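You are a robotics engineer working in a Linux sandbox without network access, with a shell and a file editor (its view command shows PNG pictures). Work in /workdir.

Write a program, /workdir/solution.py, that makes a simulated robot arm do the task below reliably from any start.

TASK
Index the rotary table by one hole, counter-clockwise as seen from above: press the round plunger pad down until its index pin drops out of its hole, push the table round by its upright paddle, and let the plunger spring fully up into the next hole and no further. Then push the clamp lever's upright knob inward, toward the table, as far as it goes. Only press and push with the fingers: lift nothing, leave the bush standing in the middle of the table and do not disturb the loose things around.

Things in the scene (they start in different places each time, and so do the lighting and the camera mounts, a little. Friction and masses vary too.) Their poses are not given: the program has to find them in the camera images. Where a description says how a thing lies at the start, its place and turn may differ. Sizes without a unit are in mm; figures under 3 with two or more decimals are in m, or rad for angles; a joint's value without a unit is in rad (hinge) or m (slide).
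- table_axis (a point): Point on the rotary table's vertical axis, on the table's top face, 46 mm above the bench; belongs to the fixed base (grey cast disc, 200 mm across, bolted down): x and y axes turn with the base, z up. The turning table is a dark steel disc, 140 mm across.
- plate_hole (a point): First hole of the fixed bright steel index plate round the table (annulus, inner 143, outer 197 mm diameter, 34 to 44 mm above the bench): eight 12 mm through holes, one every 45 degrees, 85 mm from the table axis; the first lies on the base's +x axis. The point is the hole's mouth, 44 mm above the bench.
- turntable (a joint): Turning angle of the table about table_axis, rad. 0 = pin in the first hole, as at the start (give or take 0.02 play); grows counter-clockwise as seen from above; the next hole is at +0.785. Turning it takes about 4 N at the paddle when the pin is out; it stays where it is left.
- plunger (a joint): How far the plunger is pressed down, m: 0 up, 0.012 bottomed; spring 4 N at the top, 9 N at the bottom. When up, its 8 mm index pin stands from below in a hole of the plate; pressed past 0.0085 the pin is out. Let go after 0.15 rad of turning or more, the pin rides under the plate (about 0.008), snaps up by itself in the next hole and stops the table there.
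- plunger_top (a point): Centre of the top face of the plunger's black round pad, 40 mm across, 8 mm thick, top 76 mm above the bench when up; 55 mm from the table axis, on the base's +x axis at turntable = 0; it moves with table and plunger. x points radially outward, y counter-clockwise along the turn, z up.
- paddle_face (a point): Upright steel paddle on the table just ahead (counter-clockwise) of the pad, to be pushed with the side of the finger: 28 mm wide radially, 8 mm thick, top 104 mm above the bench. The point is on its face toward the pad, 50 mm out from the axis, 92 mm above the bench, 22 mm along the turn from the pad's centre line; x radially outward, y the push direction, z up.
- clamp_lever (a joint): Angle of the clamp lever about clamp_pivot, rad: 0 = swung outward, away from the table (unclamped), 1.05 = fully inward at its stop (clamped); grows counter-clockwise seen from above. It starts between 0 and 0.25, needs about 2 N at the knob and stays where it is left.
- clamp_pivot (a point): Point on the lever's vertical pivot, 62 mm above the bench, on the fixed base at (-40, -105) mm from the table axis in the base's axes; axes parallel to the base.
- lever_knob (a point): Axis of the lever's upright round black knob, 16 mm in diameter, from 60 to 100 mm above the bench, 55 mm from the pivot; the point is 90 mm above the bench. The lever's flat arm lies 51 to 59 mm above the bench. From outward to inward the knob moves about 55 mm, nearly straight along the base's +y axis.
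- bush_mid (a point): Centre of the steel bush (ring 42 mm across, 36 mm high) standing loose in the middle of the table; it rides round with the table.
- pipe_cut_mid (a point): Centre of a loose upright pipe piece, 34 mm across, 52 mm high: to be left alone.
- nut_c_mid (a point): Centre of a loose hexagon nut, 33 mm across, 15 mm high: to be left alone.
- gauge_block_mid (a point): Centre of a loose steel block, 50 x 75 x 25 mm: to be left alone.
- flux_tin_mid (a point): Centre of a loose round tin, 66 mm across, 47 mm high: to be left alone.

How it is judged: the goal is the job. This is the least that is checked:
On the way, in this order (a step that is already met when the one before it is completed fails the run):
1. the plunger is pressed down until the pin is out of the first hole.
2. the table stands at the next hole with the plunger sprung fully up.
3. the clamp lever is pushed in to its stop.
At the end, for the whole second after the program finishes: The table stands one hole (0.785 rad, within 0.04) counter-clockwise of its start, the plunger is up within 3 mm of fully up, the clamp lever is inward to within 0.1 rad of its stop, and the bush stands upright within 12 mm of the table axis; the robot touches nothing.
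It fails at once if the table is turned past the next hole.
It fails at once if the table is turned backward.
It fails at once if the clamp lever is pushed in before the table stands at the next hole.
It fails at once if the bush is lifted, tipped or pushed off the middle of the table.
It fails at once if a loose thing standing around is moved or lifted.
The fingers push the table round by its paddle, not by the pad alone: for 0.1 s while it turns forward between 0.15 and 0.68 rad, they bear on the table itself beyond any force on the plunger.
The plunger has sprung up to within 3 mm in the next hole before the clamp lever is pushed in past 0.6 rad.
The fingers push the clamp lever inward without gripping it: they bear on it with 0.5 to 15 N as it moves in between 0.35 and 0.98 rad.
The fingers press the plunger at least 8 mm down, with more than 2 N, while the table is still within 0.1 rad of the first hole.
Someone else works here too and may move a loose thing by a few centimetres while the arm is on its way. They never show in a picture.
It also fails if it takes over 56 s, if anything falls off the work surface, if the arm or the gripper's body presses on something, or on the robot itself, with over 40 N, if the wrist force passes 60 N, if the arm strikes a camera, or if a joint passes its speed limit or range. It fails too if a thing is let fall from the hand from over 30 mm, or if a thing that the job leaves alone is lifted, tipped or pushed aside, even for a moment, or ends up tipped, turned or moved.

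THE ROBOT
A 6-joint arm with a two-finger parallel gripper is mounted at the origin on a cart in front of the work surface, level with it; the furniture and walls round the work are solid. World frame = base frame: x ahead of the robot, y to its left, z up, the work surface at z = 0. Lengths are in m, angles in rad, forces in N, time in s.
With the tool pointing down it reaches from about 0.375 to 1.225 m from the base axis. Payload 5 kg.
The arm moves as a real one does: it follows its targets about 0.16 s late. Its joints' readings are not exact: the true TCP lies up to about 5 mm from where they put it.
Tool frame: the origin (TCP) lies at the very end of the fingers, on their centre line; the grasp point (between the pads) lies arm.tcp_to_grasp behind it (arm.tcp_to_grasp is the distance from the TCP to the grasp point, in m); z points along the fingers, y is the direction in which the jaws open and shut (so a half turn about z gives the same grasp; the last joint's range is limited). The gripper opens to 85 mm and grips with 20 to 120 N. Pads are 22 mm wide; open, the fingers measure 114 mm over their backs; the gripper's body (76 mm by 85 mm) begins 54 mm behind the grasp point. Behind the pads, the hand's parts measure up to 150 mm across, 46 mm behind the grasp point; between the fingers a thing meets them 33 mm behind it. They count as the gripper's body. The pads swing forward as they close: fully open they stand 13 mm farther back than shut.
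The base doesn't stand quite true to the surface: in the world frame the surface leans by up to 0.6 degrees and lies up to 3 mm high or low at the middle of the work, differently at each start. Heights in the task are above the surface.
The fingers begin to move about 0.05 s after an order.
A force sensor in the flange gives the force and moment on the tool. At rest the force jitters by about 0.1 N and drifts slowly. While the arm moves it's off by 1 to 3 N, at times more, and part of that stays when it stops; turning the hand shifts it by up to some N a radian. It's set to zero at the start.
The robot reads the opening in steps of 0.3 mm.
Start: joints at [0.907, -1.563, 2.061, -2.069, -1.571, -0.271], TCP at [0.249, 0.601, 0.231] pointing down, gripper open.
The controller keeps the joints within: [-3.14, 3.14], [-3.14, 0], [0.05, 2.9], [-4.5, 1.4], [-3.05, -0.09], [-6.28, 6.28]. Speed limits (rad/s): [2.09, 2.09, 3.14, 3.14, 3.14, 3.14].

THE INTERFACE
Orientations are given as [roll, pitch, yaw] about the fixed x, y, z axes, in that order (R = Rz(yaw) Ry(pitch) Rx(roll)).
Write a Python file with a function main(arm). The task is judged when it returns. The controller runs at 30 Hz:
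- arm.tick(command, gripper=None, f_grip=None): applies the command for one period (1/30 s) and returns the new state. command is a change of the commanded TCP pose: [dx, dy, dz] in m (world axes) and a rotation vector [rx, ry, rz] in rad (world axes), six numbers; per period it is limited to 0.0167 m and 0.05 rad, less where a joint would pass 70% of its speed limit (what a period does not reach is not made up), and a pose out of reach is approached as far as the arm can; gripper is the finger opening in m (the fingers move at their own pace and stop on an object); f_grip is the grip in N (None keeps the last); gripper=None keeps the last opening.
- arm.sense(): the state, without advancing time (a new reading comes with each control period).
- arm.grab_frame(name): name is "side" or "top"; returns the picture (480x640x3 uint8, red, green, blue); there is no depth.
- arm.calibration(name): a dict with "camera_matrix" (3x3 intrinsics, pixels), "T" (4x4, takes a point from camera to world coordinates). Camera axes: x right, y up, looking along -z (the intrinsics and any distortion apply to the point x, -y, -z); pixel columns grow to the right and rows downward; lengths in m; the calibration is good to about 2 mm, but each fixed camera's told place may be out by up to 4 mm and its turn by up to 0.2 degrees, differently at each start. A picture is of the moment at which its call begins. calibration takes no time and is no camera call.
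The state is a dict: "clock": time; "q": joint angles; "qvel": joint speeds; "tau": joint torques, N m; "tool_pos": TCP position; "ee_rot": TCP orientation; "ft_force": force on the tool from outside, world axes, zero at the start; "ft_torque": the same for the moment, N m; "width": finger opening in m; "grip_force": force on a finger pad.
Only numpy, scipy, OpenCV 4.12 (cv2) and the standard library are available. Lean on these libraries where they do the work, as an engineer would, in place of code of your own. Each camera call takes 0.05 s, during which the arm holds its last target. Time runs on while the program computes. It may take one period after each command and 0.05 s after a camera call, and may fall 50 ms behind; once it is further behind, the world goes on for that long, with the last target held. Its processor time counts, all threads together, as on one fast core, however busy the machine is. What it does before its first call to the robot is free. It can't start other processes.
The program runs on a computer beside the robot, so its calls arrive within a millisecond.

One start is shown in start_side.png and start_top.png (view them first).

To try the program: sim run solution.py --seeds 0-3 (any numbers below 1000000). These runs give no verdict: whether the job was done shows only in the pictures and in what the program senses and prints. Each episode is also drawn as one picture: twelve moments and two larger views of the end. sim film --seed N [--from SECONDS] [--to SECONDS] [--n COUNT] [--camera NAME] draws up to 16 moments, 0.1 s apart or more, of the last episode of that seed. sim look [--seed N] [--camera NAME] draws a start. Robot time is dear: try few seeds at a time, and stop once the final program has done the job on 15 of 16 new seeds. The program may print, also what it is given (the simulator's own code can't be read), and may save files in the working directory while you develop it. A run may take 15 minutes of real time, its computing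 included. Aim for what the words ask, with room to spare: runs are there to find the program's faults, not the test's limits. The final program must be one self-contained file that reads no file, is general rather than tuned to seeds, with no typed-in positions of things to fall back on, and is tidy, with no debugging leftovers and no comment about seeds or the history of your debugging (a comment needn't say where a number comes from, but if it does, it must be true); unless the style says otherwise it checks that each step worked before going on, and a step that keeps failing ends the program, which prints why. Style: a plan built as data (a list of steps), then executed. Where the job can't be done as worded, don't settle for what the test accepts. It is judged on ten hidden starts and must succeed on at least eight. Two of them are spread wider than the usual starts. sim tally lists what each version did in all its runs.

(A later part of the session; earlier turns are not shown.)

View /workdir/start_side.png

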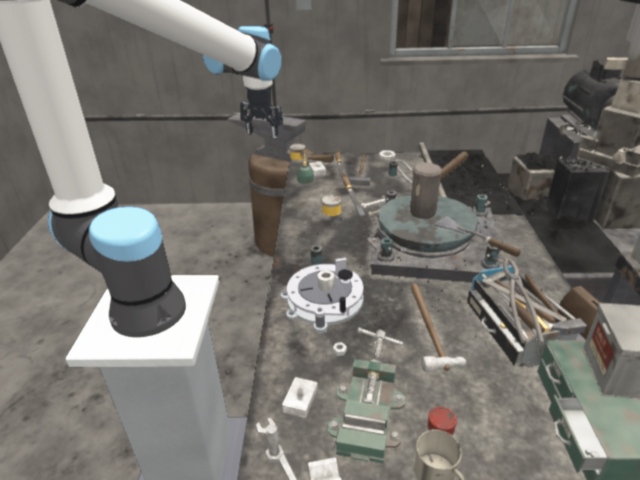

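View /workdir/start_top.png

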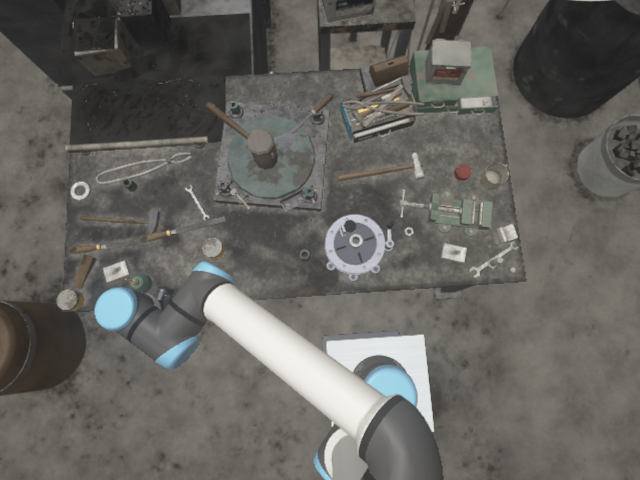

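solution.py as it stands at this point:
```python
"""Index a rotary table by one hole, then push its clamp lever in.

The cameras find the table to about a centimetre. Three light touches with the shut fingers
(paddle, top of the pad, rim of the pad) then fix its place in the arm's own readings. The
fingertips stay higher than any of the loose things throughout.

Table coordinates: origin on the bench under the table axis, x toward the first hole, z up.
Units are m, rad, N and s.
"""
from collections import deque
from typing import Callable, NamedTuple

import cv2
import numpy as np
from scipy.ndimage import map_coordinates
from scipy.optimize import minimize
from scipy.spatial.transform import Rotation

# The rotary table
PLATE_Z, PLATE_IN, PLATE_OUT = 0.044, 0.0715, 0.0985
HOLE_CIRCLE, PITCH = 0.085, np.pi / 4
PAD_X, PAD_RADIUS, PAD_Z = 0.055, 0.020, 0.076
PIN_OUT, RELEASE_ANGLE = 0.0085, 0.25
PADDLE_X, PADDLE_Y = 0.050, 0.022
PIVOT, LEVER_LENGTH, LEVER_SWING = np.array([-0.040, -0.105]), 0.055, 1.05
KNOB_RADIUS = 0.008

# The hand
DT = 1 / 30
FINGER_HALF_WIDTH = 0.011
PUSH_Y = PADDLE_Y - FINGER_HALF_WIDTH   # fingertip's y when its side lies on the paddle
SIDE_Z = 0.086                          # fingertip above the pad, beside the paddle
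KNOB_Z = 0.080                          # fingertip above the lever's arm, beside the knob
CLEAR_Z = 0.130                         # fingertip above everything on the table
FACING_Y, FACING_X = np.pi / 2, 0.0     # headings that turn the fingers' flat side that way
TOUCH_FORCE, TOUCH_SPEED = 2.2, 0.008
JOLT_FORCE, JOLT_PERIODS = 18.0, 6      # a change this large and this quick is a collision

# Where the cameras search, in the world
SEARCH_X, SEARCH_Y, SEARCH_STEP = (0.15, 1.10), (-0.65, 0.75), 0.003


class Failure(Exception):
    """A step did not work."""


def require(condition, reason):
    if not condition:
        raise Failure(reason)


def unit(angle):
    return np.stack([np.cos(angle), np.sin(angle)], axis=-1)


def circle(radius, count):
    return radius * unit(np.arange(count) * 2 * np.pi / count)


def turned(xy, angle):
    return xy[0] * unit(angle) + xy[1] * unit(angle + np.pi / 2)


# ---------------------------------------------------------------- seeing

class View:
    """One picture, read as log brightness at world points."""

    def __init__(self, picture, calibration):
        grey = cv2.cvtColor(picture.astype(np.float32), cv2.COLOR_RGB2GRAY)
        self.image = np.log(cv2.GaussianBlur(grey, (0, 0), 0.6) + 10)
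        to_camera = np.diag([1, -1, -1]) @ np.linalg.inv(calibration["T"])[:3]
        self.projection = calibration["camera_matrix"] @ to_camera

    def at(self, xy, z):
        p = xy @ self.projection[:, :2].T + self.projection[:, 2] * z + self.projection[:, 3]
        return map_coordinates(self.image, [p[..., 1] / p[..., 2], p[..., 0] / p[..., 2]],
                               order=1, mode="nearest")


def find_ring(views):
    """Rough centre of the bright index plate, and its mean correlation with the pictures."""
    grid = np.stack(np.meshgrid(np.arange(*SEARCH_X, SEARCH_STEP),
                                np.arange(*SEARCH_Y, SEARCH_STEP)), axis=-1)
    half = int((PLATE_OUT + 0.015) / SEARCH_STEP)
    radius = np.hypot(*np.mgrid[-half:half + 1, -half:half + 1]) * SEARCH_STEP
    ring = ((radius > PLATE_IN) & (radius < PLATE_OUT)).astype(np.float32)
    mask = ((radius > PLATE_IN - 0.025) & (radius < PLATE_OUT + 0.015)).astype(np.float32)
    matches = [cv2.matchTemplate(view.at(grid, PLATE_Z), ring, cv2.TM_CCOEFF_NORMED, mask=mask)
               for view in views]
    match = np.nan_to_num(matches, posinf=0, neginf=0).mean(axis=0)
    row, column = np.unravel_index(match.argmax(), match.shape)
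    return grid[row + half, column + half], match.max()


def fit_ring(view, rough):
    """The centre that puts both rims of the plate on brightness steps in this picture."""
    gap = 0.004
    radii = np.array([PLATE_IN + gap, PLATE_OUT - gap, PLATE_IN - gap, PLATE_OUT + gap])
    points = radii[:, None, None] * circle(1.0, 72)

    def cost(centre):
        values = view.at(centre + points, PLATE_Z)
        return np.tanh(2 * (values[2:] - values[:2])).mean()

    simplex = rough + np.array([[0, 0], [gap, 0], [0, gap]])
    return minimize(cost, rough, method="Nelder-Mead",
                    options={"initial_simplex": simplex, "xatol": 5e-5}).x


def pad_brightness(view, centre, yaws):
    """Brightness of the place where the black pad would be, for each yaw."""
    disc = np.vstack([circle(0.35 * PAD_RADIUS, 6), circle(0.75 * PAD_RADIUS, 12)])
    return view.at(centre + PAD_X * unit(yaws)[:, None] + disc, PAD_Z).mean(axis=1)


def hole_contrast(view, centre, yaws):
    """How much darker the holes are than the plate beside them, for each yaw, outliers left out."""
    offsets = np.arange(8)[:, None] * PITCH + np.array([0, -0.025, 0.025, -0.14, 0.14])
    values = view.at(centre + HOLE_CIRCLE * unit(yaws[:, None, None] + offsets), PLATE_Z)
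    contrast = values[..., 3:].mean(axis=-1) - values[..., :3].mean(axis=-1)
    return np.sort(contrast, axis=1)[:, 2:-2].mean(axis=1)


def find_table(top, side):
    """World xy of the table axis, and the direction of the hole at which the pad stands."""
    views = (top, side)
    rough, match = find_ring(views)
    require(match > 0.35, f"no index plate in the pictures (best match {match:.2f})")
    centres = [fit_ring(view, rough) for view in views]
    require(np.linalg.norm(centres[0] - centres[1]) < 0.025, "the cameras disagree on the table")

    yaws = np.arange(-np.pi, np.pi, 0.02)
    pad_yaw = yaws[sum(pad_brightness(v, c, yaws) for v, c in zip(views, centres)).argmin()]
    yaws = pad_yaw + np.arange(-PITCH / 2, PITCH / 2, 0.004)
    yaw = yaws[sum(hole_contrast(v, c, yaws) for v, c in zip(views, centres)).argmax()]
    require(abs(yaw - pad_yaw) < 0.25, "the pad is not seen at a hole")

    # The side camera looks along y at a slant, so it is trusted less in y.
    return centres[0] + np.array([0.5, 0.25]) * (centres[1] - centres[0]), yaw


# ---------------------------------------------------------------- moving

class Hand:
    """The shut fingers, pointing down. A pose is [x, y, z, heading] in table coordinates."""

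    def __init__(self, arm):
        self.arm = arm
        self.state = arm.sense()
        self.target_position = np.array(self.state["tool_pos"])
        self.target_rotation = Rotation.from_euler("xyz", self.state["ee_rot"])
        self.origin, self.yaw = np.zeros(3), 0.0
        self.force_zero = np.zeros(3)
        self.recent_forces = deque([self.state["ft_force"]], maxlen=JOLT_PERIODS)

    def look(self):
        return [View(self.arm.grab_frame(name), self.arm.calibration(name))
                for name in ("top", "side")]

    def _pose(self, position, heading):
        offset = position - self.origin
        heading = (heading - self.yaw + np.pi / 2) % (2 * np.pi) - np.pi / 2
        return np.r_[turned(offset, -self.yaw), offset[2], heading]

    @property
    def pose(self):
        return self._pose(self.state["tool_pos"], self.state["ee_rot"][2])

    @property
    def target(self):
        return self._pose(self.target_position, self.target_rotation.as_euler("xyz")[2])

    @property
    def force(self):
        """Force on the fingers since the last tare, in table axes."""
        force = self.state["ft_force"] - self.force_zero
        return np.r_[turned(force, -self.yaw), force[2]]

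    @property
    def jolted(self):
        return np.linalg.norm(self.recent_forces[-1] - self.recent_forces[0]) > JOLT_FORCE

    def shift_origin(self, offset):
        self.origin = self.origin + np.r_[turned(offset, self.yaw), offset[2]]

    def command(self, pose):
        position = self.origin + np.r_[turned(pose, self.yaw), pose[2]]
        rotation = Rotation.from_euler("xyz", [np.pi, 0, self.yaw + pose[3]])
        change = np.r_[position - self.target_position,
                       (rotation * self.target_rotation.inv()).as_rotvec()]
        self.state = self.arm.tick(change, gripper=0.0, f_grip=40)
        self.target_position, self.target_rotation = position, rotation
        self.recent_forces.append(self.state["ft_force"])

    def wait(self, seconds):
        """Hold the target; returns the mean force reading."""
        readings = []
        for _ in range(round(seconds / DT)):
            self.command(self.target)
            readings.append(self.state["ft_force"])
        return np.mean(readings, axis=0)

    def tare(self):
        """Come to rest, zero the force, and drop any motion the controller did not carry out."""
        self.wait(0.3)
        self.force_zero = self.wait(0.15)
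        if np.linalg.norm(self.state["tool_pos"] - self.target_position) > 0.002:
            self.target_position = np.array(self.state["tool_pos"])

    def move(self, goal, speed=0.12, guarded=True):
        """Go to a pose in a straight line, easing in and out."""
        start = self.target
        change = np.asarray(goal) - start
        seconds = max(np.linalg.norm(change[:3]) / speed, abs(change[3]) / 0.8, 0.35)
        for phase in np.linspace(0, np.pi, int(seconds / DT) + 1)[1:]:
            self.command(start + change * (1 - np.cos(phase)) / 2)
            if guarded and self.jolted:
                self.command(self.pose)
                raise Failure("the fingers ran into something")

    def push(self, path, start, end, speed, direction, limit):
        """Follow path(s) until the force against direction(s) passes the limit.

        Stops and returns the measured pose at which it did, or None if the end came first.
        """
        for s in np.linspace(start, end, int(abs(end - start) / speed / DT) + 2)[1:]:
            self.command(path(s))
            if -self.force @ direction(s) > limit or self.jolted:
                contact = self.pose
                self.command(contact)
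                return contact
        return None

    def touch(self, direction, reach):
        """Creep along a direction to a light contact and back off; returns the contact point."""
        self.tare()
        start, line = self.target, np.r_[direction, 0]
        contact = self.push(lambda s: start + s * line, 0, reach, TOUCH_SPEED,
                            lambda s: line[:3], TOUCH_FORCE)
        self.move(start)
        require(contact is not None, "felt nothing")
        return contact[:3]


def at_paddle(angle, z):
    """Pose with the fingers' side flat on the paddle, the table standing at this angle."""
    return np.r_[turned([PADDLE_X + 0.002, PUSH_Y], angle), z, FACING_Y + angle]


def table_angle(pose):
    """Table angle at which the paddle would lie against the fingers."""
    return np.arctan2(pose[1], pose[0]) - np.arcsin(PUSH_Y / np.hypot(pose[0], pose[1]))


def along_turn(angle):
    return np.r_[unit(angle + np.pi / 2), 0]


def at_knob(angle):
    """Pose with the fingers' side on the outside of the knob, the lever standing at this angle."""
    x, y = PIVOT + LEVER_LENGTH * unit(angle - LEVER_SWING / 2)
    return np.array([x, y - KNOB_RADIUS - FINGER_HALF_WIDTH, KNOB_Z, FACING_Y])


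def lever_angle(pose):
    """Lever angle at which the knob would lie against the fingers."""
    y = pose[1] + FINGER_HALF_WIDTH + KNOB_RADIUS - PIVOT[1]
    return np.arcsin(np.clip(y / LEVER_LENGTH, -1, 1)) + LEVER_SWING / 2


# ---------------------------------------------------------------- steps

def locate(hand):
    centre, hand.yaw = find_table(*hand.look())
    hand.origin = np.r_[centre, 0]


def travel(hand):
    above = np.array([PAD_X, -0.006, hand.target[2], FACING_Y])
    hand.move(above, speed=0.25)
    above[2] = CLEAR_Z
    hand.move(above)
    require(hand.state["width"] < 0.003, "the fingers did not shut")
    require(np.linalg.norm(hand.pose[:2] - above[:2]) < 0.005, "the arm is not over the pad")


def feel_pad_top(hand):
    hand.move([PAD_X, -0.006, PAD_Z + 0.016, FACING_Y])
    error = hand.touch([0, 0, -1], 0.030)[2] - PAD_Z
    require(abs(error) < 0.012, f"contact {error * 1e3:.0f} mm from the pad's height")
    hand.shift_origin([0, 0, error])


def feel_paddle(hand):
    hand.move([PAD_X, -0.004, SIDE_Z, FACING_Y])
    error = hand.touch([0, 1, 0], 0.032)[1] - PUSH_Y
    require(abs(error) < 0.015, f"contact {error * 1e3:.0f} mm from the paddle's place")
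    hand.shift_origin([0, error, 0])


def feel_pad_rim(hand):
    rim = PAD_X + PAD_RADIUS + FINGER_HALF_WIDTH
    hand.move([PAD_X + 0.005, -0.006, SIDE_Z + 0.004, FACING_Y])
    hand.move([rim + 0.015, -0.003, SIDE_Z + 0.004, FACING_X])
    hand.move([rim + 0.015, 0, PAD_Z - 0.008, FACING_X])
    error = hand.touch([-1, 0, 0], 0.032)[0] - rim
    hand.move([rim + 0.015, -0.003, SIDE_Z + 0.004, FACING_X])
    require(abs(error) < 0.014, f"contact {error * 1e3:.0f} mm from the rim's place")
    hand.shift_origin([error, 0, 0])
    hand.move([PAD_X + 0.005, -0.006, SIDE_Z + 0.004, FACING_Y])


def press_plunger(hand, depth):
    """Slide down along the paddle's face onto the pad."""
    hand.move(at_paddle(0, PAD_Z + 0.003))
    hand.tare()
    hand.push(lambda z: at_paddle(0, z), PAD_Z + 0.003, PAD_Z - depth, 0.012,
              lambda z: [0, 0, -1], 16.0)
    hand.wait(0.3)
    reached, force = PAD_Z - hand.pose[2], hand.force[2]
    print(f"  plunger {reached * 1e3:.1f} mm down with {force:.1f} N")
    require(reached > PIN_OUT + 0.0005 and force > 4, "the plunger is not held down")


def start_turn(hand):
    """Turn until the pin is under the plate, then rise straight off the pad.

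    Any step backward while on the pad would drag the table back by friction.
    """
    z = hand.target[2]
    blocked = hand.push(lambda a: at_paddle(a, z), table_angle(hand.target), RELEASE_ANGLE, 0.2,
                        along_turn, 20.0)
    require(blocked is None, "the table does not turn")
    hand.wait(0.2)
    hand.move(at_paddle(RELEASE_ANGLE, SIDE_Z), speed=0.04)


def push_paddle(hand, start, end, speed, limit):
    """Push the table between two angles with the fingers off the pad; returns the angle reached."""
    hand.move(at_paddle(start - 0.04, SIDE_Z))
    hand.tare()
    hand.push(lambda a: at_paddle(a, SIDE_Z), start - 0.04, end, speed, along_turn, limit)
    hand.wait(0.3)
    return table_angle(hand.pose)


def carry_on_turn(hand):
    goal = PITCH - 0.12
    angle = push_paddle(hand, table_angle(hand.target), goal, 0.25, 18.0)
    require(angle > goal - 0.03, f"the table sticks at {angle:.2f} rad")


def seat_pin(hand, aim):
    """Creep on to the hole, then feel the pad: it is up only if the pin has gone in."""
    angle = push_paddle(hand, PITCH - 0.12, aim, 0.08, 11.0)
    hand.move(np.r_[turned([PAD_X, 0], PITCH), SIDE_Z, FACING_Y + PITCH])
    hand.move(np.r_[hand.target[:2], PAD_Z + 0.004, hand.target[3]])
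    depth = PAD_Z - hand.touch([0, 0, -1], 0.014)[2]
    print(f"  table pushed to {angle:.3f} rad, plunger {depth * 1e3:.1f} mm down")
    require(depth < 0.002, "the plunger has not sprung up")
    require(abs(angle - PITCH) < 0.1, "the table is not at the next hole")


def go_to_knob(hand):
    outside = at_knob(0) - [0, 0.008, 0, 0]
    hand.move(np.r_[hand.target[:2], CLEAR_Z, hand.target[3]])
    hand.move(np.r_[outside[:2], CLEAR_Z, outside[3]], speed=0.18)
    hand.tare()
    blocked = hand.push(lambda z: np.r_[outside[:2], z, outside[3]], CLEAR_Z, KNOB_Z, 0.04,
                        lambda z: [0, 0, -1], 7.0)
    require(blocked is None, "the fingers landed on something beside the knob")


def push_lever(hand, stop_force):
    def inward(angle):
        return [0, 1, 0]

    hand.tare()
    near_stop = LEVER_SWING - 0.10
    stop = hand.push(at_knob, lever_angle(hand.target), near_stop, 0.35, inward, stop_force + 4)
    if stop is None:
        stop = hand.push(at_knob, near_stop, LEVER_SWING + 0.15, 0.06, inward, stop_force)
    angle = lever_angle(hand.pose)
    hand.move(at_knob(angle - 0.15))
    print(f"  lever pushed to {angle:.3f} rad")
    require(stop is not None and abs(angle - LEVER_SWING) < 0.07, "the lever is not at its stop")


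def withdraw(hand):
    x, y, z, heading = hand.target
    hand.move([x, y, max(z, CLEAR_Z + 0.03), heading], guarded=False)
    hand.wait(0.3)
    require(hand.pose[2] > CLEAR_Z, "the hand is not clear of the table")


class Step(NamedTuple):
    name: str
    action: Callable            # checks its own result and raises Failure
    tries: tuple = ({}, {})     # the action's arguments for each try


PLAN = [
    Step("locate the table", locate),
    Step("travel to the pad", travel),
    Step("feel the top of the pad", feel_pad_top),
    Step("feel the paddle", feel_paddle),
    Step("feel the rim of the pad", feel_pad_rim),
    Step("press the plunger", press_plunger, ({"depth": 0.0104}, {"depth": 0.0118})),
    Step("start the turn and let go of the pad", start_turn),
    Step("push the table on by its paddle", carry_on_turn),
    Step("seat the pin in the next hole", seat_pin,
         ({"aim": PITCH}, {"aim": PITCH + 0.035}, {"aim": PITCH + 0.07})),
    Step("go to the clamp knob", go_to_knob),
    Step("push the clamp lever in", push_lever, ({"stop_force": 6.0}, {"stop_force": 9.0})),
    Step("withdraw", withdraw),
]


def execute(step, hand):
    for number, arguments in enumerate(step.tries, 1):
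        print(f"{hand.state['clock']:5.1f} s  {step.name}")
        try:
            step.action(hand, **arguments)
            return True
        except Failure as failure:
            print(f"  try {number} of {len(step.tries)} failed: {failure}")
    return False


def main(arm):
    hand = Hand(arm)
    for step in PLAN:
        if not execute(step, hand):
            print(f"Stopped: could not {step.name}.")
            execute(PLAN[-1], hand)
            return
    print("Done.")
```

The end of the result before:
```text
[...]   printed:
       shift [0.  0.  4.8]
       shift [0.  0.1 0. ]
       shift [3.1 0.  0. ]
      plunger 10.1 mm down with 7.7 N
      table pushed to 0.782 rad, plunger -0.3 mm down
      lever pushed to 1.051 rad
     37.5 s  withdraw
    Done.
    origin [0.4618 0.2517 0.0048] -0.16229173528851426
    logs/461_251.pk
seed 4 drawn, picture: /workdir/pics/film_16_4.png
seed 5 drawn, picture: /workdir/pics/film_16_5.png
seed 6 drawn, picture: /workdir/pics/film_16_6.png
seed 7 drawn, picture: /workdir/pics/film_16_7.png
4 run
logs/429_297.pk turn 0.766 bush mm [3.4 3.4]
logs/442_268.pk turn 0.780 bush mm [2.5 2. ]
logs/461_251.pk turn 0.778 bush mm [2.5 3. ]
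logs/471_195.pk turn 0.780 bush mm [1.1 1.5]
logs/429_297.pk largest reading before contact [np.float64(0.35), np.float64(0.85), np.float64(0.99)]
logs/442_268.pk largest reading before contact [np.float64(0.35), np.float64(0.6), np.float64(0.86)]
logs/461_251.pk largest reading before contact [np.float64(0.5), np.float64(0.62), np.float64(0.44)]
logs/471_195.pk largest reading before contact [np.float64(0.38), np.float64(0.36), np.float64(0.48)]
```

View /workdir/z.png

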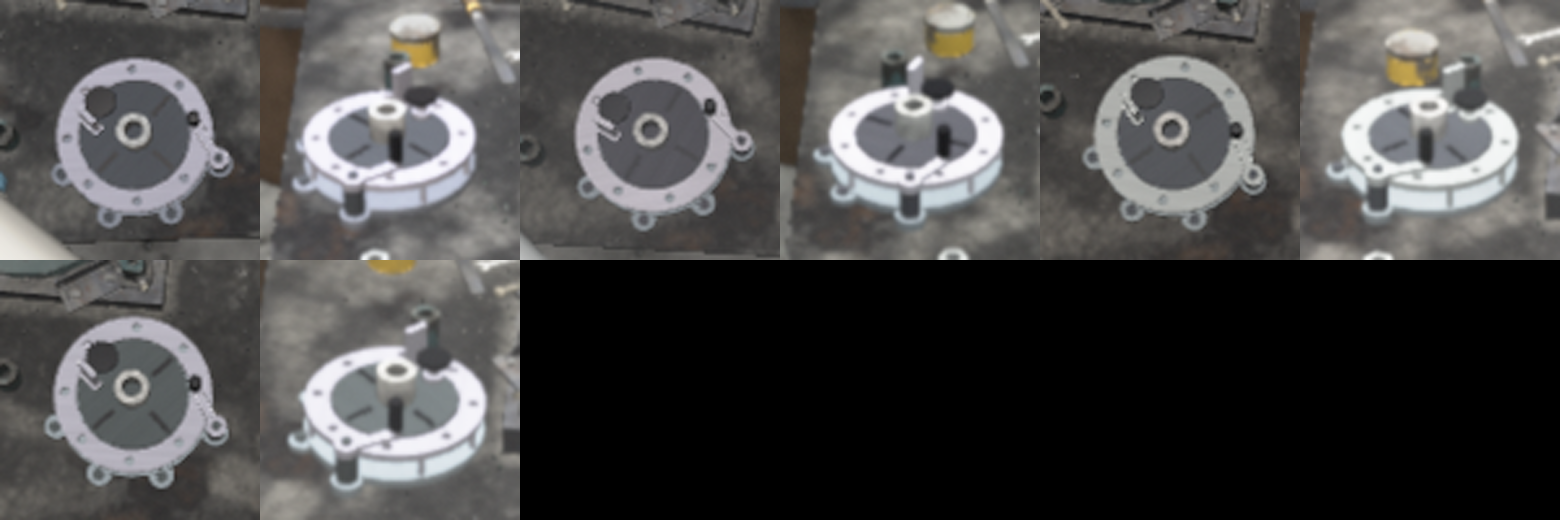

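```bash
cd /workdir; python3 - <<'E'
s=open('solution.py').read()
def rep(a,b):
    global s
    assert s.count(a)==1,a
    s=s.replace(a,b)
rep("    def push(self,",'''    def move_to_height(self, z, **options):
        x, y, _, heading = self.target
        self.move([x, y, z, heading], **options)

    def push(self,''')
i=s.index("def feel_pad_rim");j=s.index("def press_plunger")
s=s[:i]+'''def feel_pad_rim(hand):
    """Touch the pad from outside, toward the axis, so that the table is not turned."""
    rim, over = PAD_X + PAD_RADIUS + FINGER_HALF_WIDTH, PAD_Z + 0.014
    hand.move_to_height(over)
    hand.move([rim + 0.015, 0, over, FACING_X])
    hand.move_to_height(PAD_Z - 0.008)
    error = hand.touch([-1, 0, 0], 0.032)[0] - rim
    require(abs(error) < 0.014, f"contact {error * 1e3:.0f} mm from the rim's place")
    hand.shift_origin([error, 0, 0])
    hand.move_to_height(over)
    hand.move([PAD_X, -0.004, over, FACING_Y])


'''+s[j:]
rep("    above[2] = CLEAR_Z\n    hand.move(above)\n","    hand.move_to_height(CLEAR_Z)\n")
rep("hand.move(np.r_[hand.target[:2], PAD_Z + 0.004, hand.target[3]])","hand.move_to_height(PAD_Z + 0.004)")
rep("hand.move(np.r_[hand.target[:2], CLEAR_Z, hand.target[3]])","hand.move_to_height(CLEAR_Z)")
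rep("""    x, y, z, heading = hand.target
    hand.move([x, y, max(z, CLEAR_Z + 0.03), heading], guarded=False)""","    hand.move_to_height(max(hand.target[2], CLEAR_Z + 0.03), guarded=False)")
rep("Three light touches with the shut fingers\n(paddle, top of the pad, rim of the pad)","Three light touches with the shut fingers\n(top of the pad, paddle, rim of the pad)")
rep("PIN_OUT, RELEASE_ANGLE = 0.0085, 0.25\n","PIN_OUT = 0.0085                        # plunger depth at which the pin is out\nRELEASE_ANGLE = 0.25                    # table angle at which the pin is well under the plate\n")
open('solution.py','w').write(s)
E
sed -n '135,420p' solution.py; sim run solution.py --seeds 100-103 | grep -v ' s  [a-v]'
```

```text
    pad_yaw = yaws[sum(pad_brightness(v, c, yaws) for v, c in zip(views, centres)).argmin()]
    yaws = pad_yaw + np.arange(-PITCH / 2, PITCH / 2, 0.004)
    yaw = yaws[sum(hole_contrast(v, c, yaws) for v, c in zip(views, centres)).argmax()]
    require(abs(yaw - pad_yaw) < 0.25, "the pad is not seen at a hole")

    # The side camera looks along y at a slant, so it is trusted less in y.
    return centres[0] + np.array([0.5, 0.25]) * (centres[1] - centres[0]), yaw


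# ---------------------------------------------------------------- moving

class Hand:
    """The shut fingers, pointing down. A pose is [x, y, z, heading] in table coordinates."""

    def __init__(self, arm):
        self.arm = arm
        self.state = arm.sense()
        self.target_position = np.array(self.state["tool_pos"])
        self.target_rotation = Rotation.from_euler("xyz", self.state["ee_rot"])
        self.origin, self.yaw = np.zeros(3), 0.0
        self.force_zero = np.zeros(3)
        self.recent_forces = deque([self.state["ft_force"]], maxlen=JOLT_PERIODS)

    def look(self):
        return [View(self.arm.grab_frame(name), self.arm.calibration(name))
                for name in ("top", "side")]

    def _pose(self, position, heading):
        offset = position - self.origin
        heading = (heading - self.yaw + np.pi / 2) % (2 * np.pi) - np.pi / 2
        return np.r_[turned(offset, -self.yaw), offset[2], heading]

    @property
    def pose(self):
        return self._pose(self.state["tool_pos"], self.state["ee_rot"][2])

    @property
    def target(self):
        return self._pose(self.target_position, self.target_rotation.as_euler("xyz")[2])

    @property
    def force(self):
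        """Force on the fingers since the last tare, in table axes."""
        force = self.state["ft_force"] - self.force_zero
        return np.r_[turned(force, -self.yaw), force[2]]

    @property
    def jolted(self):
        return np.linalg.norm(self.recent_forces[-1] - self.recent_forces[0]) > JOLT_FORCE

    def shift_origin(self, offset):
        self.origin = self.origin + np.r_[turned(offset, self.yaw), offset[2]]

    def command(self, pose):
        position = self.origin + np.r_[turned(pose, self.yaw), pose[2]]
        rotation = Rotation.from_euler("xyz", [np.pi, 0, self.yaw + pose[3]])
        change = np.r_[position - self.target_position,
                       (rotation * self.target_rotation.inv()).as_rotvec()]
        self.state = self.arm.tick(change, gripper=0.0, f_grip=40)
        self.target_position, self.target_rotation = position, rotation
        self.recent_forces.append(self.state["ft_force"])

    def wait(self, seconds):
        """Hold the target; returns the mean force reading."""
        readings = []
        for _ in range(round(seconds / DT)):
            self.command(self.target)
            readings.append(self.state["ft_force"])
        return np.mean(readings, axis=0)

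    def tare(self):
        """Come to rest, zero the force, and drop any motion the controller did not carry out."""
        self.wait(0.3)
        self.force_zero = self.wait(0.15)
        if np.linalg.norm(self.state["tool_pos"] - self.target_position) > 0.002:
            self.target_position = np.array(self.state["tool_pos"])

    def move(self, goal, speed=0.12, guarded=True):
        """Go to a pose in a straight line, easing in and out."""
        start = self.target
        change = np.asarray(goal) - start
        seconds = max(np.linalg.norm(change[:3]) / speed, abs(change[3]) / 0.8, 0.35)
        for phase in np.linspace(0, np.pi, int(seconds / DT) + 1)[1:]:
            self.command(start + change * (1 - np.cos(phase)) / 2)
            if guarded and self.jolted:
                self.command(self.pose)
                raise Failure("the fingers ran into something")

    def move_to_height(self, z, **options):
        x, y, _, heading = self.target
        self.move([x, y, z, heading], **options)

    def push(self, path, start, end, speed, direction, limit):
        """Follow path(s) until the force against direction(s) passes the limit.

        Stops and returns the measured pose at which it did, or None if the end came first.
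        """
        for s in np.linspace(start, end, int(abs(end - start) / speed / DT) + 2)[1:]:
            self.command(path(s))
            if -self.force @ direction(s) > limit or self.jolted:
                contact = self.pose
                self.command(contact)
                return contact
        return None

    def touch(self, direction, reach):
        """Creep along a direction to a light contact and back off; returns the contact point."""
        self.tare()
        start, line = self.target, np.r_[direction, 0]
        contact = self.push(lambda s: start + s * line, 0, reach, TOUCH_SPEED,
                            lambda s: line[:3], TOUCH_FORCE)
        self.move(start)
        require(contact is not None, "felt nothing")
        return contact[:3]


def at_paddle(angle, z):
    """Pose with the fingers' side flat on the paddle, the table standing at this angle."""
    return np.r_[turned([PADDLE_X + 0.002, PUSH_Y], angle), z, FACING_Y + angle]


def table_angle(pose):
    """Table angle at which the paddle would lie against the fingers."""
    return np.arctan2(pose[1], pose[0]) - np.arcsin(PUSH_Y / np.hypot(pose[0], pose[1]))


def along_turn(angle):
    return np.r_[unit(angle + np.pi / 2), 0]


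def at_knob(angle):
    """Pose with the fingers' side on the outside of the knob, the lever standing at this angle."""
    x, y = PIVOT + LEVER_LENGTH * unit(angle - LEVER_SWING / 2)
    return np.array([x, y - KNOB_RADIUS - FINGER_HALF_WIDTH, KNOB_Z, FACING_Y])


def lever_angle(pose):
    """Lever angle at which the knob would lie against the fingers."""
    y = pose[1] + FINGER_HALF_WIDTH + KNOB_RADIUS - PIVOT[1]
    return np.arcsin(np.clip(y / LEVER_LENGTH, -1, 1)) + LEVER_SWING / 2


# ---------------------------------------------------------------- steps

def locate(hand):
    centre, hand.yaw = find_table(*hand.look())
    hand.origin = np.r_[centre, 0]


def travel(hand):
    above = np.array([PAD_X, -0.006, hand.target[2], FACING_Y])
    hand.move(above, speed=0.25)
    hand.move_to_height(CLEAR_Z)
    require(hand.state["width"] < 0.003, "the fingers did not shut")
    require(np.linalg.norm(hand.pose[:2] - above[:2]) < 0.005, "the arm is not over the pad")


def feel_pad_top(hand):
    hand.move([PAD_X, -0.006, PAD_Z + 0.016, FACING_Y])
    error = hand.touch([0, 0, -1], 0.030)[2] - PAD_Z
    require(abs(error) < 0.012, f"contact {error * 1e3:.0f} mm from the pad's height")
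    hand.shift_origin([0, 0, error])


def feel_paddle(hand):
    hand.move([PAD_X, -0.004, SIDE_Z, FACING_Y])
    error = hand.touch([0, 1, 0], 0.032)[1] - PUSH_Y
    require(abs(error) < 0.015, f"contact {error * 1e3:.0f} mm from the paddle's place")
    hand.shift_origin([0, error, 0])


def feel_pad_rim(hand):
    """Touch the pad from outside, toward the axis, so that the table is not turned."""
    rim, over = PAD_X + PAD_RADIUS + FINGER_HALF_WIDTH, PAD_Z + 0.014
    hand.move_to_height(over)
    hand.move([rim + 0.015, 0, over, FACING_X])
    hand.move_to_height(PAD_Z - 0.008)
    error = hand.touch([-1, 0, 0], 0.032)[0] - rim
    require(abs(error) < 0.014, f"contact {error * 1e3:.0f} mm from the rim's place")
    hand.shift_origin([error, 0, 0])
    hand.move_to_height(over)
    hand.move([PAD_X, -0.004, over, FACING_Y])


def press_plunger(hand, depth):
    """Slide down along the paddle's face onto the pad."""
    hand.move(at_paddle(0, PAD_Z + 0.003))
    hand.tare()
    hand.push(lambda z: at_paddle(0, z), PAD_Z + 0.003, PAD_Z - depth, 0.012,
              lambda z: [0, 0, -1], 16.0)
    hand.wait(0.3)
    reached, force = PAD_Z - hand.pose[2], hand.force[2]
    print(f"  plunger {reached * 1e3:.1f} mm down with {force:.1f} N")
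    require(reached > PIN_OUT + 0.0005 and force > 4, "the plunger is not held down")


def start_turn(hand):
    """Turn until the pin is under the plate, then rise straight off the pad.

    Any step backward while on the pad would drag the table back by friction.
    """
    z = hand.target[2]
    blocked = hand.push(lambda a: at_paddle(a, z), table_angle(hand.target), RELEASE_ANGLE, 0.2,
                        along_turn, 20.0)
    require(blocked is None, "the table does not turn")
    hand.wait(0.2)
    hand.move(at_paddle(RELEASE_ANGLE, SIDE_Z), speed=0.04)


def push_paddle(hand, start, end, speed, limit):
    """Push the table between two angles with the fingers off the pad; returns the angle reached."""
    hand.move(at_paddle(start - 0.04, SIDE_Z))
    hand.tare()
    hand.push(lambda a: at_paddle(a, SIDE_Z), start - 0.04, end, speed, along_turn, limit)
    hand.wait(0.3)
    return table_angle(hand.pose)


def carry_on_turn(hand):
    goal = PITCH - 0.12
    angle = push_paddle(hand, table_angle(hand.target), goal, 0.25, 18.0)
    require(angle > goal - 0.03, f"the table sticks at {angle:.2f} rad")


def seat_pin(hand, aim):
    """Creep on to the hole, then feel the pad: it is up only if the pin has gone in."""
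    angle = push_paddle(hand, PITCH - 0.12, aim, 0.08, 11.0)
    hand.move(np.r_[turned([PAD_X, 0], PITCH), SIDE_Z, FACING_Y + PITCH])
    hand.move_to_height(PAD_Z + 0.004)
    depth = PAD_Z - hand.touch([0, 0, -1], 0.014)[2]
    print(f"  table pushed to {angle:.3f} rad, plunger {depth * 1e3:.1f} mm down")
    require(depth < 0.002, "the plunger has not sprung up")
    require(abs(angle - PITCH) < 0.1, "the table is not at the next hole")


def go_to_knob(hand):
    outside = at_knob(0) - [0, 0.008, 0, 0]
    hand.move_to_height(CLEAR_Z)
    hand.move(np.r_[outside[:2], CLEAR_Z, outside[3]], speed=0.18)
    hand.tare()
    blocked = hand.push(lambda z: np.r_[outside[:2], z, outside[3]], CLEAR_Z, KNOB_Z, 0.04,
                        lambda z: [0, 0, -1], 7.0)
    require(blocked is None, "the fingers landed on something beside the knob")


def push_lever(hand, stop_force):
    def inward(angle):
        return [0, 1, 0]

    hand.tare()
    near_stop = LEVER_SWING - 0.10
    stop = hand.push(at_knob, lever_angle(hand.target), near_stop, 0.35, inward, stop_force + 4)
    if stop is None:
        stop = hand.push(at_knob, near_stop, LEVER_SWING + 0.15, 0.06, inward, stop_force)
    angle = lever_angle(hand.pose)
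    hand.move(at_knob(angle - 0.15))
    print(f"  lever pushed to {angle:.3f} rad")
    require(stop is not None and abs(angle - LEVER_SWING) < 0.07, "the lever is not at its stop")


def withdraw(hand):
    hand.move_to_height(max(hand.target[2], CLEAR_Z + 0.03), guarded=False)
    hand.wait(0.3)
    require(hand.pose[2] > CLEAR_Z, "the hand is not clear of the table")


class Step(NamedTuple):
    name: str
    action: Callable            # checks its own result and raises Failure
    tries: tuple = ({}, {})     # the action's arguments for each try


PLAN = [
    Step("locate the table", locate),
    Step("travel to the pad", travel),
    Step("feel the top of the pad", feel_pad_top),
    Step("feel the paddle", feel_paddle),
    Step("feel the rim of the pad", feel_pad_rim),
    Step("press the plunger", press_plunger, ({"depth": 0.0104}, {"depth": 0.0118})),
    Step("start the turn and let go of the pad", start_turn),
    Step("push the table on by its paddle", carry_on_turn),
    Step("seat the pin in the next hole", seat_pin,
         ({"aim": PITCH}, {"aim": PITCH + 0.035}, {"aim": PITCH + 0.07})),
    Step("go to the clamp knob", go_to_knob),
    Step("push the clamp lever in", push_lever, ({"stop_force": 6.0}, {"stop_force": 9.0})),
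    Step("withdraw", withdraw),
seed 100: ran (40.67 s)
  peaks (forces smoothed over 0.04 s; joint_speed as a share of its limit): {'wrist_N': 9.15, 'joint_speed': 0.4}
  printed:
      plunger 10.2 mm down with 6.9 N
      table pushed to 0.781 rad, plunger 0.0 mm down
      lever pushed to 1.034 rad
     38.4 s  withdraw
    Done.
seed 101: ran (40.57 s, 0.07 s of it while the program computed)
  peaks (forces smoothed over 0.04 s; joint_speed as a share of its limit): {'wrist_N': 8.72, 'joint_speed': 0.42}
  printed:
      plunger 10.1 mm down with 6.6 N
      table pushed to 0.781 rad, plunger 0.5 mm down
      lever pushed to 1.035 rad
     38.3 s  withdraw
    Done.
seed 102: ran (40.78 s, 0.07 s of it while the program computed)
  peaks (forces smoothed over 0.04 s; joint_speed as a share of its limit): {'wrist_N': 9.36, 'joint_speed': 0.4}
  printed:
      plunger 10.1 mm down with 7.3 N
      table pushed to 0.781 rad, plunger -0.3 mm down
      lever pushed to 1.035 rad
     38.5 s  withdraw
    Done.
seed 103: ran (40.13 s, 0.07 s of it while the program computed)
  peaks (forces smoothed over 0.04 s; joint_speed as a share of its limit): {'wrist_N': 9.61, 'joint_speed': 0.42}
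  printed:
      plunger 10.1 mm down with 7.5 N
      table pushed to 0.781 rad, plunger 0.3 mm down
      lever pushed to 1.056 rad
     37.9 s  withdraw
    Done.
seed 100 drawn, picture: /workdir/pics/film_20_100.png
seed 101 drawn, picture: /workdir/pics/film_20_101.png
seed 102 drawn, picture: /workdir/pics/film_20_102.png
seed 103 drawn, picture: /workdir/pics/film_20_103.png
4 run
```

```bash
cd /workdir; sim run solution.py --seeds 104-109 | grep -v ' s  [a-v]\|printed\|drawn'
```

View /workdir/pics/film_20_103.png

```text
seed 104: ran (39.77 s)
  peaks (forces smoothed over 0.04 s; joint_speed as a share of its limit): {'wrist_N': 9.42, 'joint_speed': 0.4}
      plunger 10.1 mm down with 7.2 N
      table pushed to 0.781 rad, plunger -0.3 mm down
      lever pushed to 1.028 rad
     37.5 s  withdraw
    Done.
seed 105: ran (39.61 s, 0.07 s of it while the program computed)
  peaks (forces smoothed over 0.04 s; joint_speed as a share of its limit): {'wrist_N': 9.24, 'joint_speed': 0.4}
      plunger 10.2 mm down with 7.3 N
      table pushed to 0.781 rad, plunger 0.0 mm down
      lever pushed to 1.038 rad
     37.3 s  withdraw
    Done.
seed 106: ran (40.67 s, 0.07 s of it while the program computed)
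  peaks (forces smoothed over 0.04 s; joint_speed as a share of its limit): {'wrist_N': 10.81, 'joint_speed': 0.41}
      plunger 10.1 mm down with 7.3 N
      table pushed to 0.782 rad, plunger 0.0 mm down
      lever pushed to 1.050 rad
     38.4 s  withdraw
    Done.
seed 107: ran (40.54 s, 0.07 s of it while the program computed)
  peaks (forces smoothed over 0.04 s; joint_speed as a share of its limit): {'wrist_N': 9.45, 'joint_speed': 0.41}
      plunger 10.1 mm down with 7.1 N
      table pushed to 0.781 rad, plunger 0.3 mm down
      lever pushed to 1.037 rad
     38.3 s  withdraw
    Done.
seed 108: ran (40.59 s, 0.06 s of it while the program computed)
  peaks (forces smoothed over 0.04 s; joint_speed as a share of its limit): {'wrist_N': 9.69, 'joint_speed': 0.4}
      plunger 10.1 mm down with 6.9 N
      table pushed to 0.782 rad, plunger 0.0 mm down
      lever pushed to 1.047 rad
     38.3 s  withdraw
    Done.
seed 109: ran (40.95 s, 0.05 s of it while the program computed)
  peaks (forces smoothed over 0.04 s; joint_speed as a share of its limit): {'wrist_N': 9.26, 'joint_speed': 0.4}
      plunger 10.1 mm down with 7.1 N
      table pushed to 0.781 rad, plunger 0.5 mm down
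      lever pushed to 1.030 rad
     38.7 s  withdraw
    Done.
6 run
```

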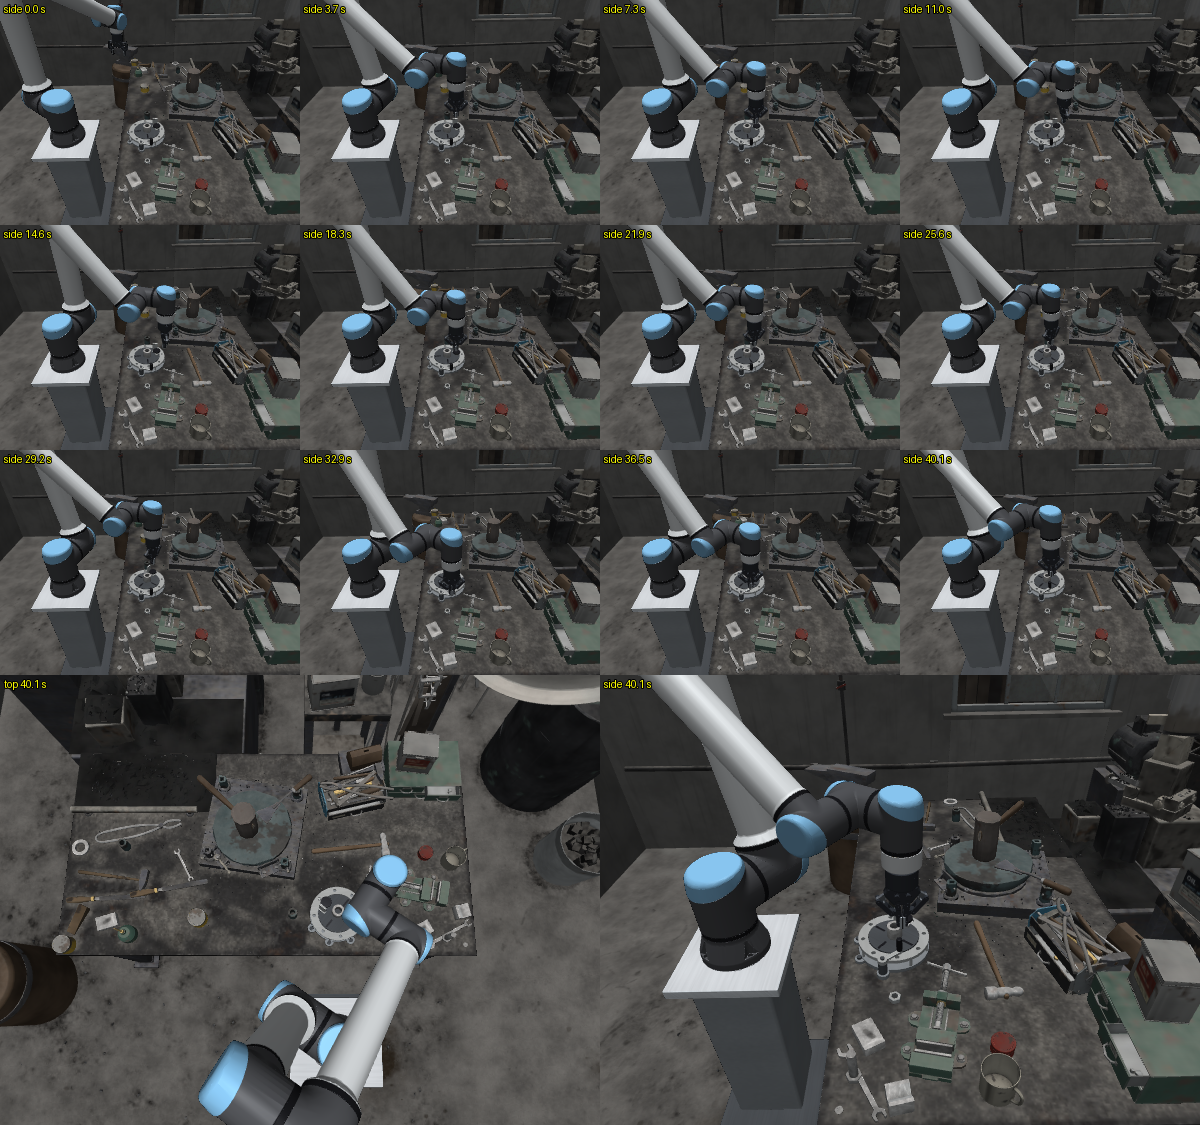

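```bash
cd /workdir; sim run solution.py --seeds 110-115 | grep -v ' s  [a-v]\|printed\|drawn'; sim tally
python3 - <<'E'
import cv2,glob,numpy as np
ims=[cv2.resize(cv2.imread(glob.glob('pics/film_*_%d.png'%s)[0])[850:1030,810:1010],None,fx=2,fy=2,interpolation=cv2.INTER_CUBIC) for s in range(100,116)]
cv2.imwrite('z.png',cv2.convertScaleAbs(np.vstack([np.hstack(ims[i:i+4]) for i in range(0,16,4)]),alpha=1.4))
E
```

View /workdir/z.png

```text
seed 110: ran (40.2 s)
  peaks (forces smoothed over 0.04 s; joint_speed as a share of its limit): {'wrist_N': 10.67, 'joint_speed': 0.41}
      plunger 10.1 mm down with 7.3 N
      table pushed to 0.782 rad, plunger 0.0 mm down
      lever pushed to 1.040 rad
     37.9 s  withdraw
    Done.
seed 111: ran (40.0 s)
  peaks (forces smoothed over 0.04 s; joint_speed as a share of its limit): {'wrist_N': 9.76, 'joint_speed': 0.44}
      plunger 10.2 mm down with 7.4 N
      table pushed to 0.781 rad, plunger 0.1 mm down
      lever pushed to 1.030 rad
     37.7 s  withdraw
    Done.
seed 112: ran (40.8 s)
  peaks (forces smoothed over 0.04 s; joint_speed as a share of its limit): {'wrist_N': 8.26, 'joint_speed': 0.4}
      plunger 10.1 mm down with 7.1 N
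      table pushed to 0.782 rad, plunger 0.0 mm down
      lever pushed to 1.049 rad
     38.5 s  withdraw
    Done.
seed 113: ran (39.77 s)
  peaks (forces smoothed over 0.04 s; joint_speed as a share of its limit): {'wrist_N': 10.37, 'joint_speed': 0.42}
      plunger 10.2 mm down with 7.1 N
      table pushed to 0.781 rad, plunger -0.2 mm down
      lever pushed to 1.040 rad
     37.5 s  withdraw
    Done.
seed 114: ran (41.09 s, 0.06 s of it while the program computed)
  peaks (forces smoothed over 0.04 s; joint_speed as a share of its limit): {'wrist_N': 8.57, 'joint_speed': 0.42}
      plunger 10.1 mm down with 7.5 N
      table pushed to 0.781 rad, plunger 0.5 mm down
      lever pushed to 1.048 rad
     38.8 s  withdraw
    Done.
seed 115: ran (40.38 s, 0.08 s of it while the program computed)
  peaks (forces smoothed over 0.04 s; joint_speed as a share of its limit): {'wrist_N': 11.19, 'joint_speed': 0.44}
      plunger 10.2 mm down with 7.4 N
      table pushed to 0.781 rad, plunger 0.0 mm down
      lever pushed to 1.028 rad
     38.1 s  withdraw
    Done.
6 run
version 1, grab.py: 8 runs, on seeds 0-7; peak wrist force 0 N, highest fall 0 mm, largest shift of a thing to be left alone 0 mm
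version 2, dev.py: 1 runs, on seeds 0; peak wrist force 15 N, highest fall 0 mm, largest shift of a thing to be left alone 0 mm
version 3, dev.py: 3 runs, on seeds 1-3; peak wrist force 18 N, highest fall 0 mm, largest shift of a thing to be left alone 0 mm
version 4, dev.py: 4 runs, on seeds 4-7; peak wrist force 10 N, highest fall 0 mm, largest shift of a thing to be left alone 0 mm
version 5, solution.py as it stands: 16 runs, on seeds 100-115; peak wrist force 11 N, highest fall 0 mm, largest shift of a thing to be left alone 0 mm
```

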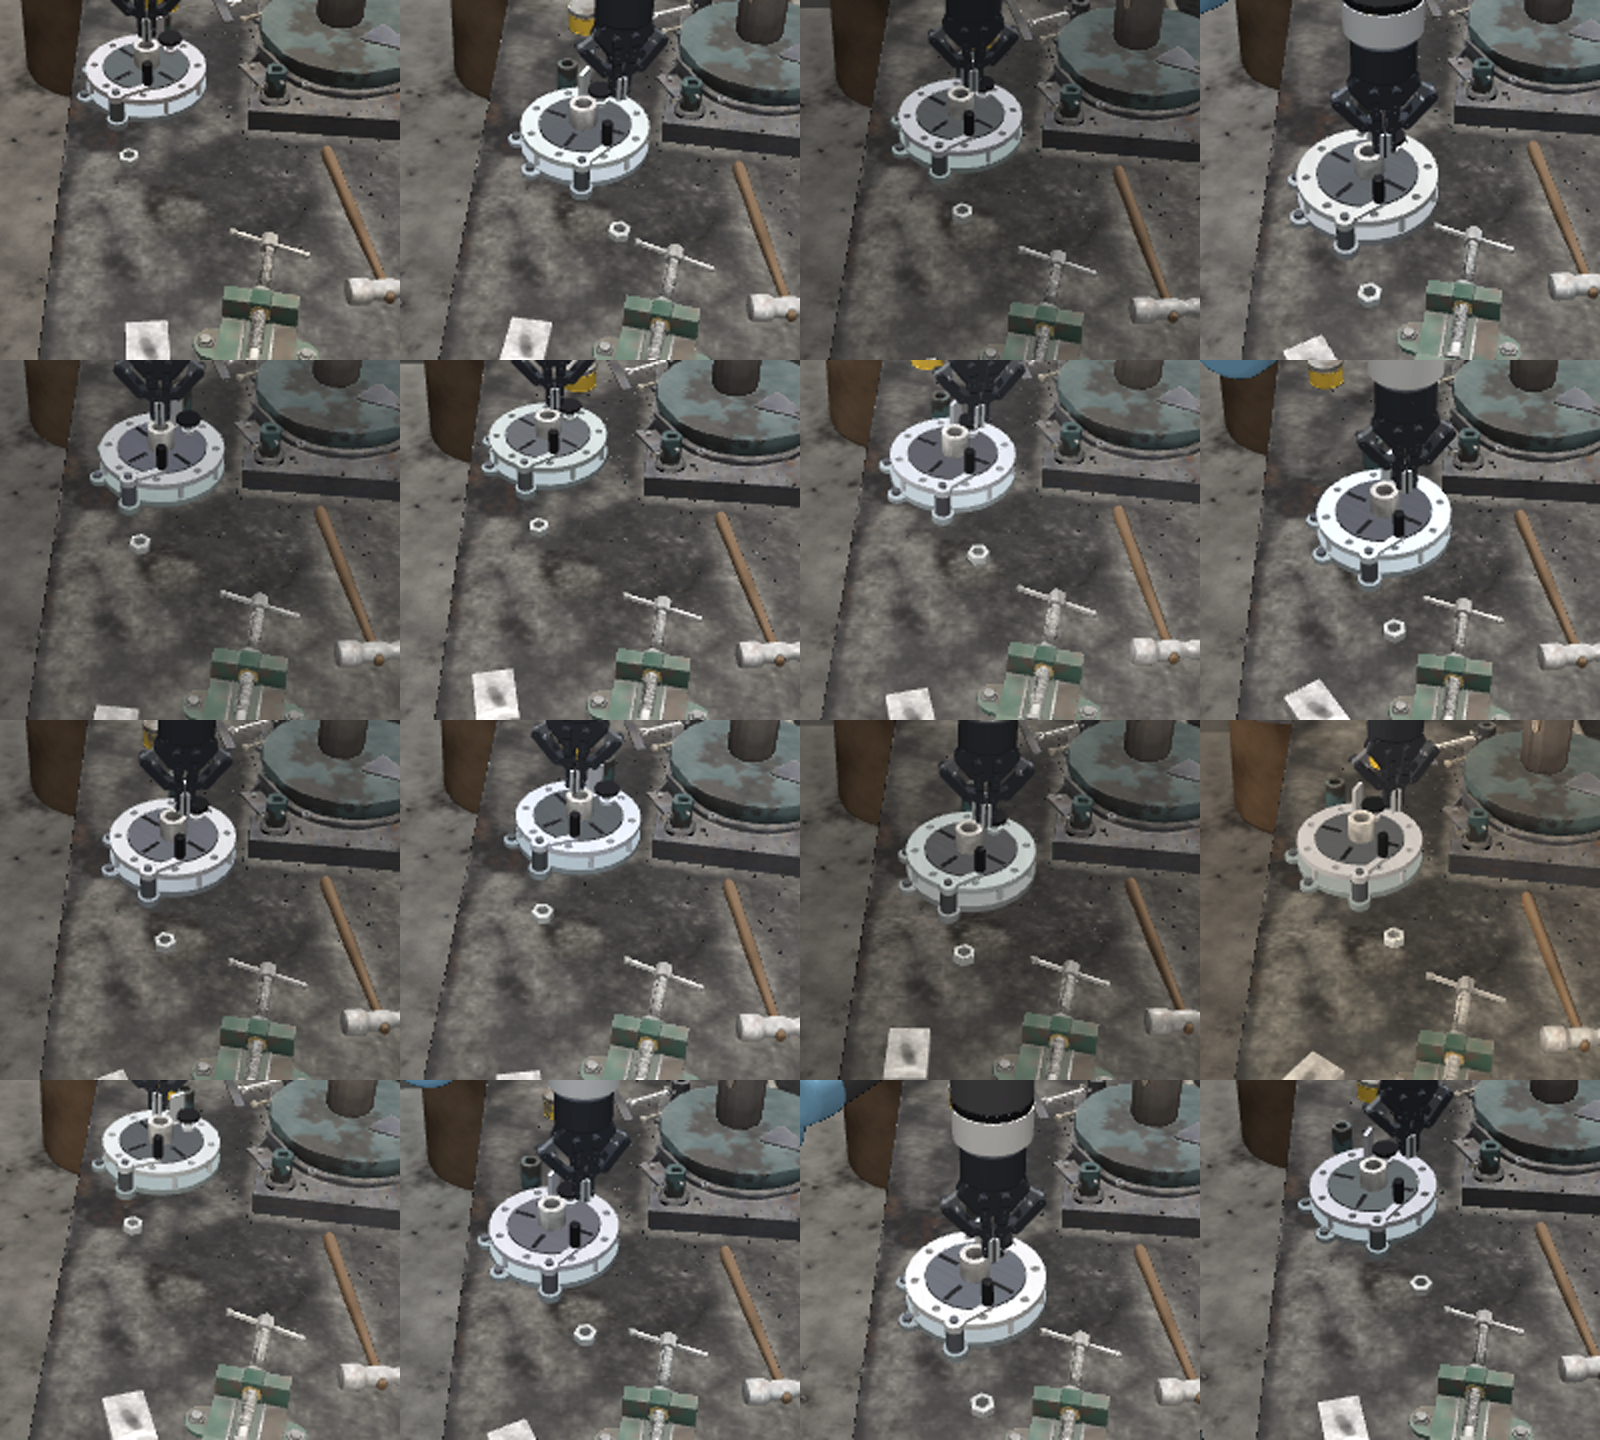

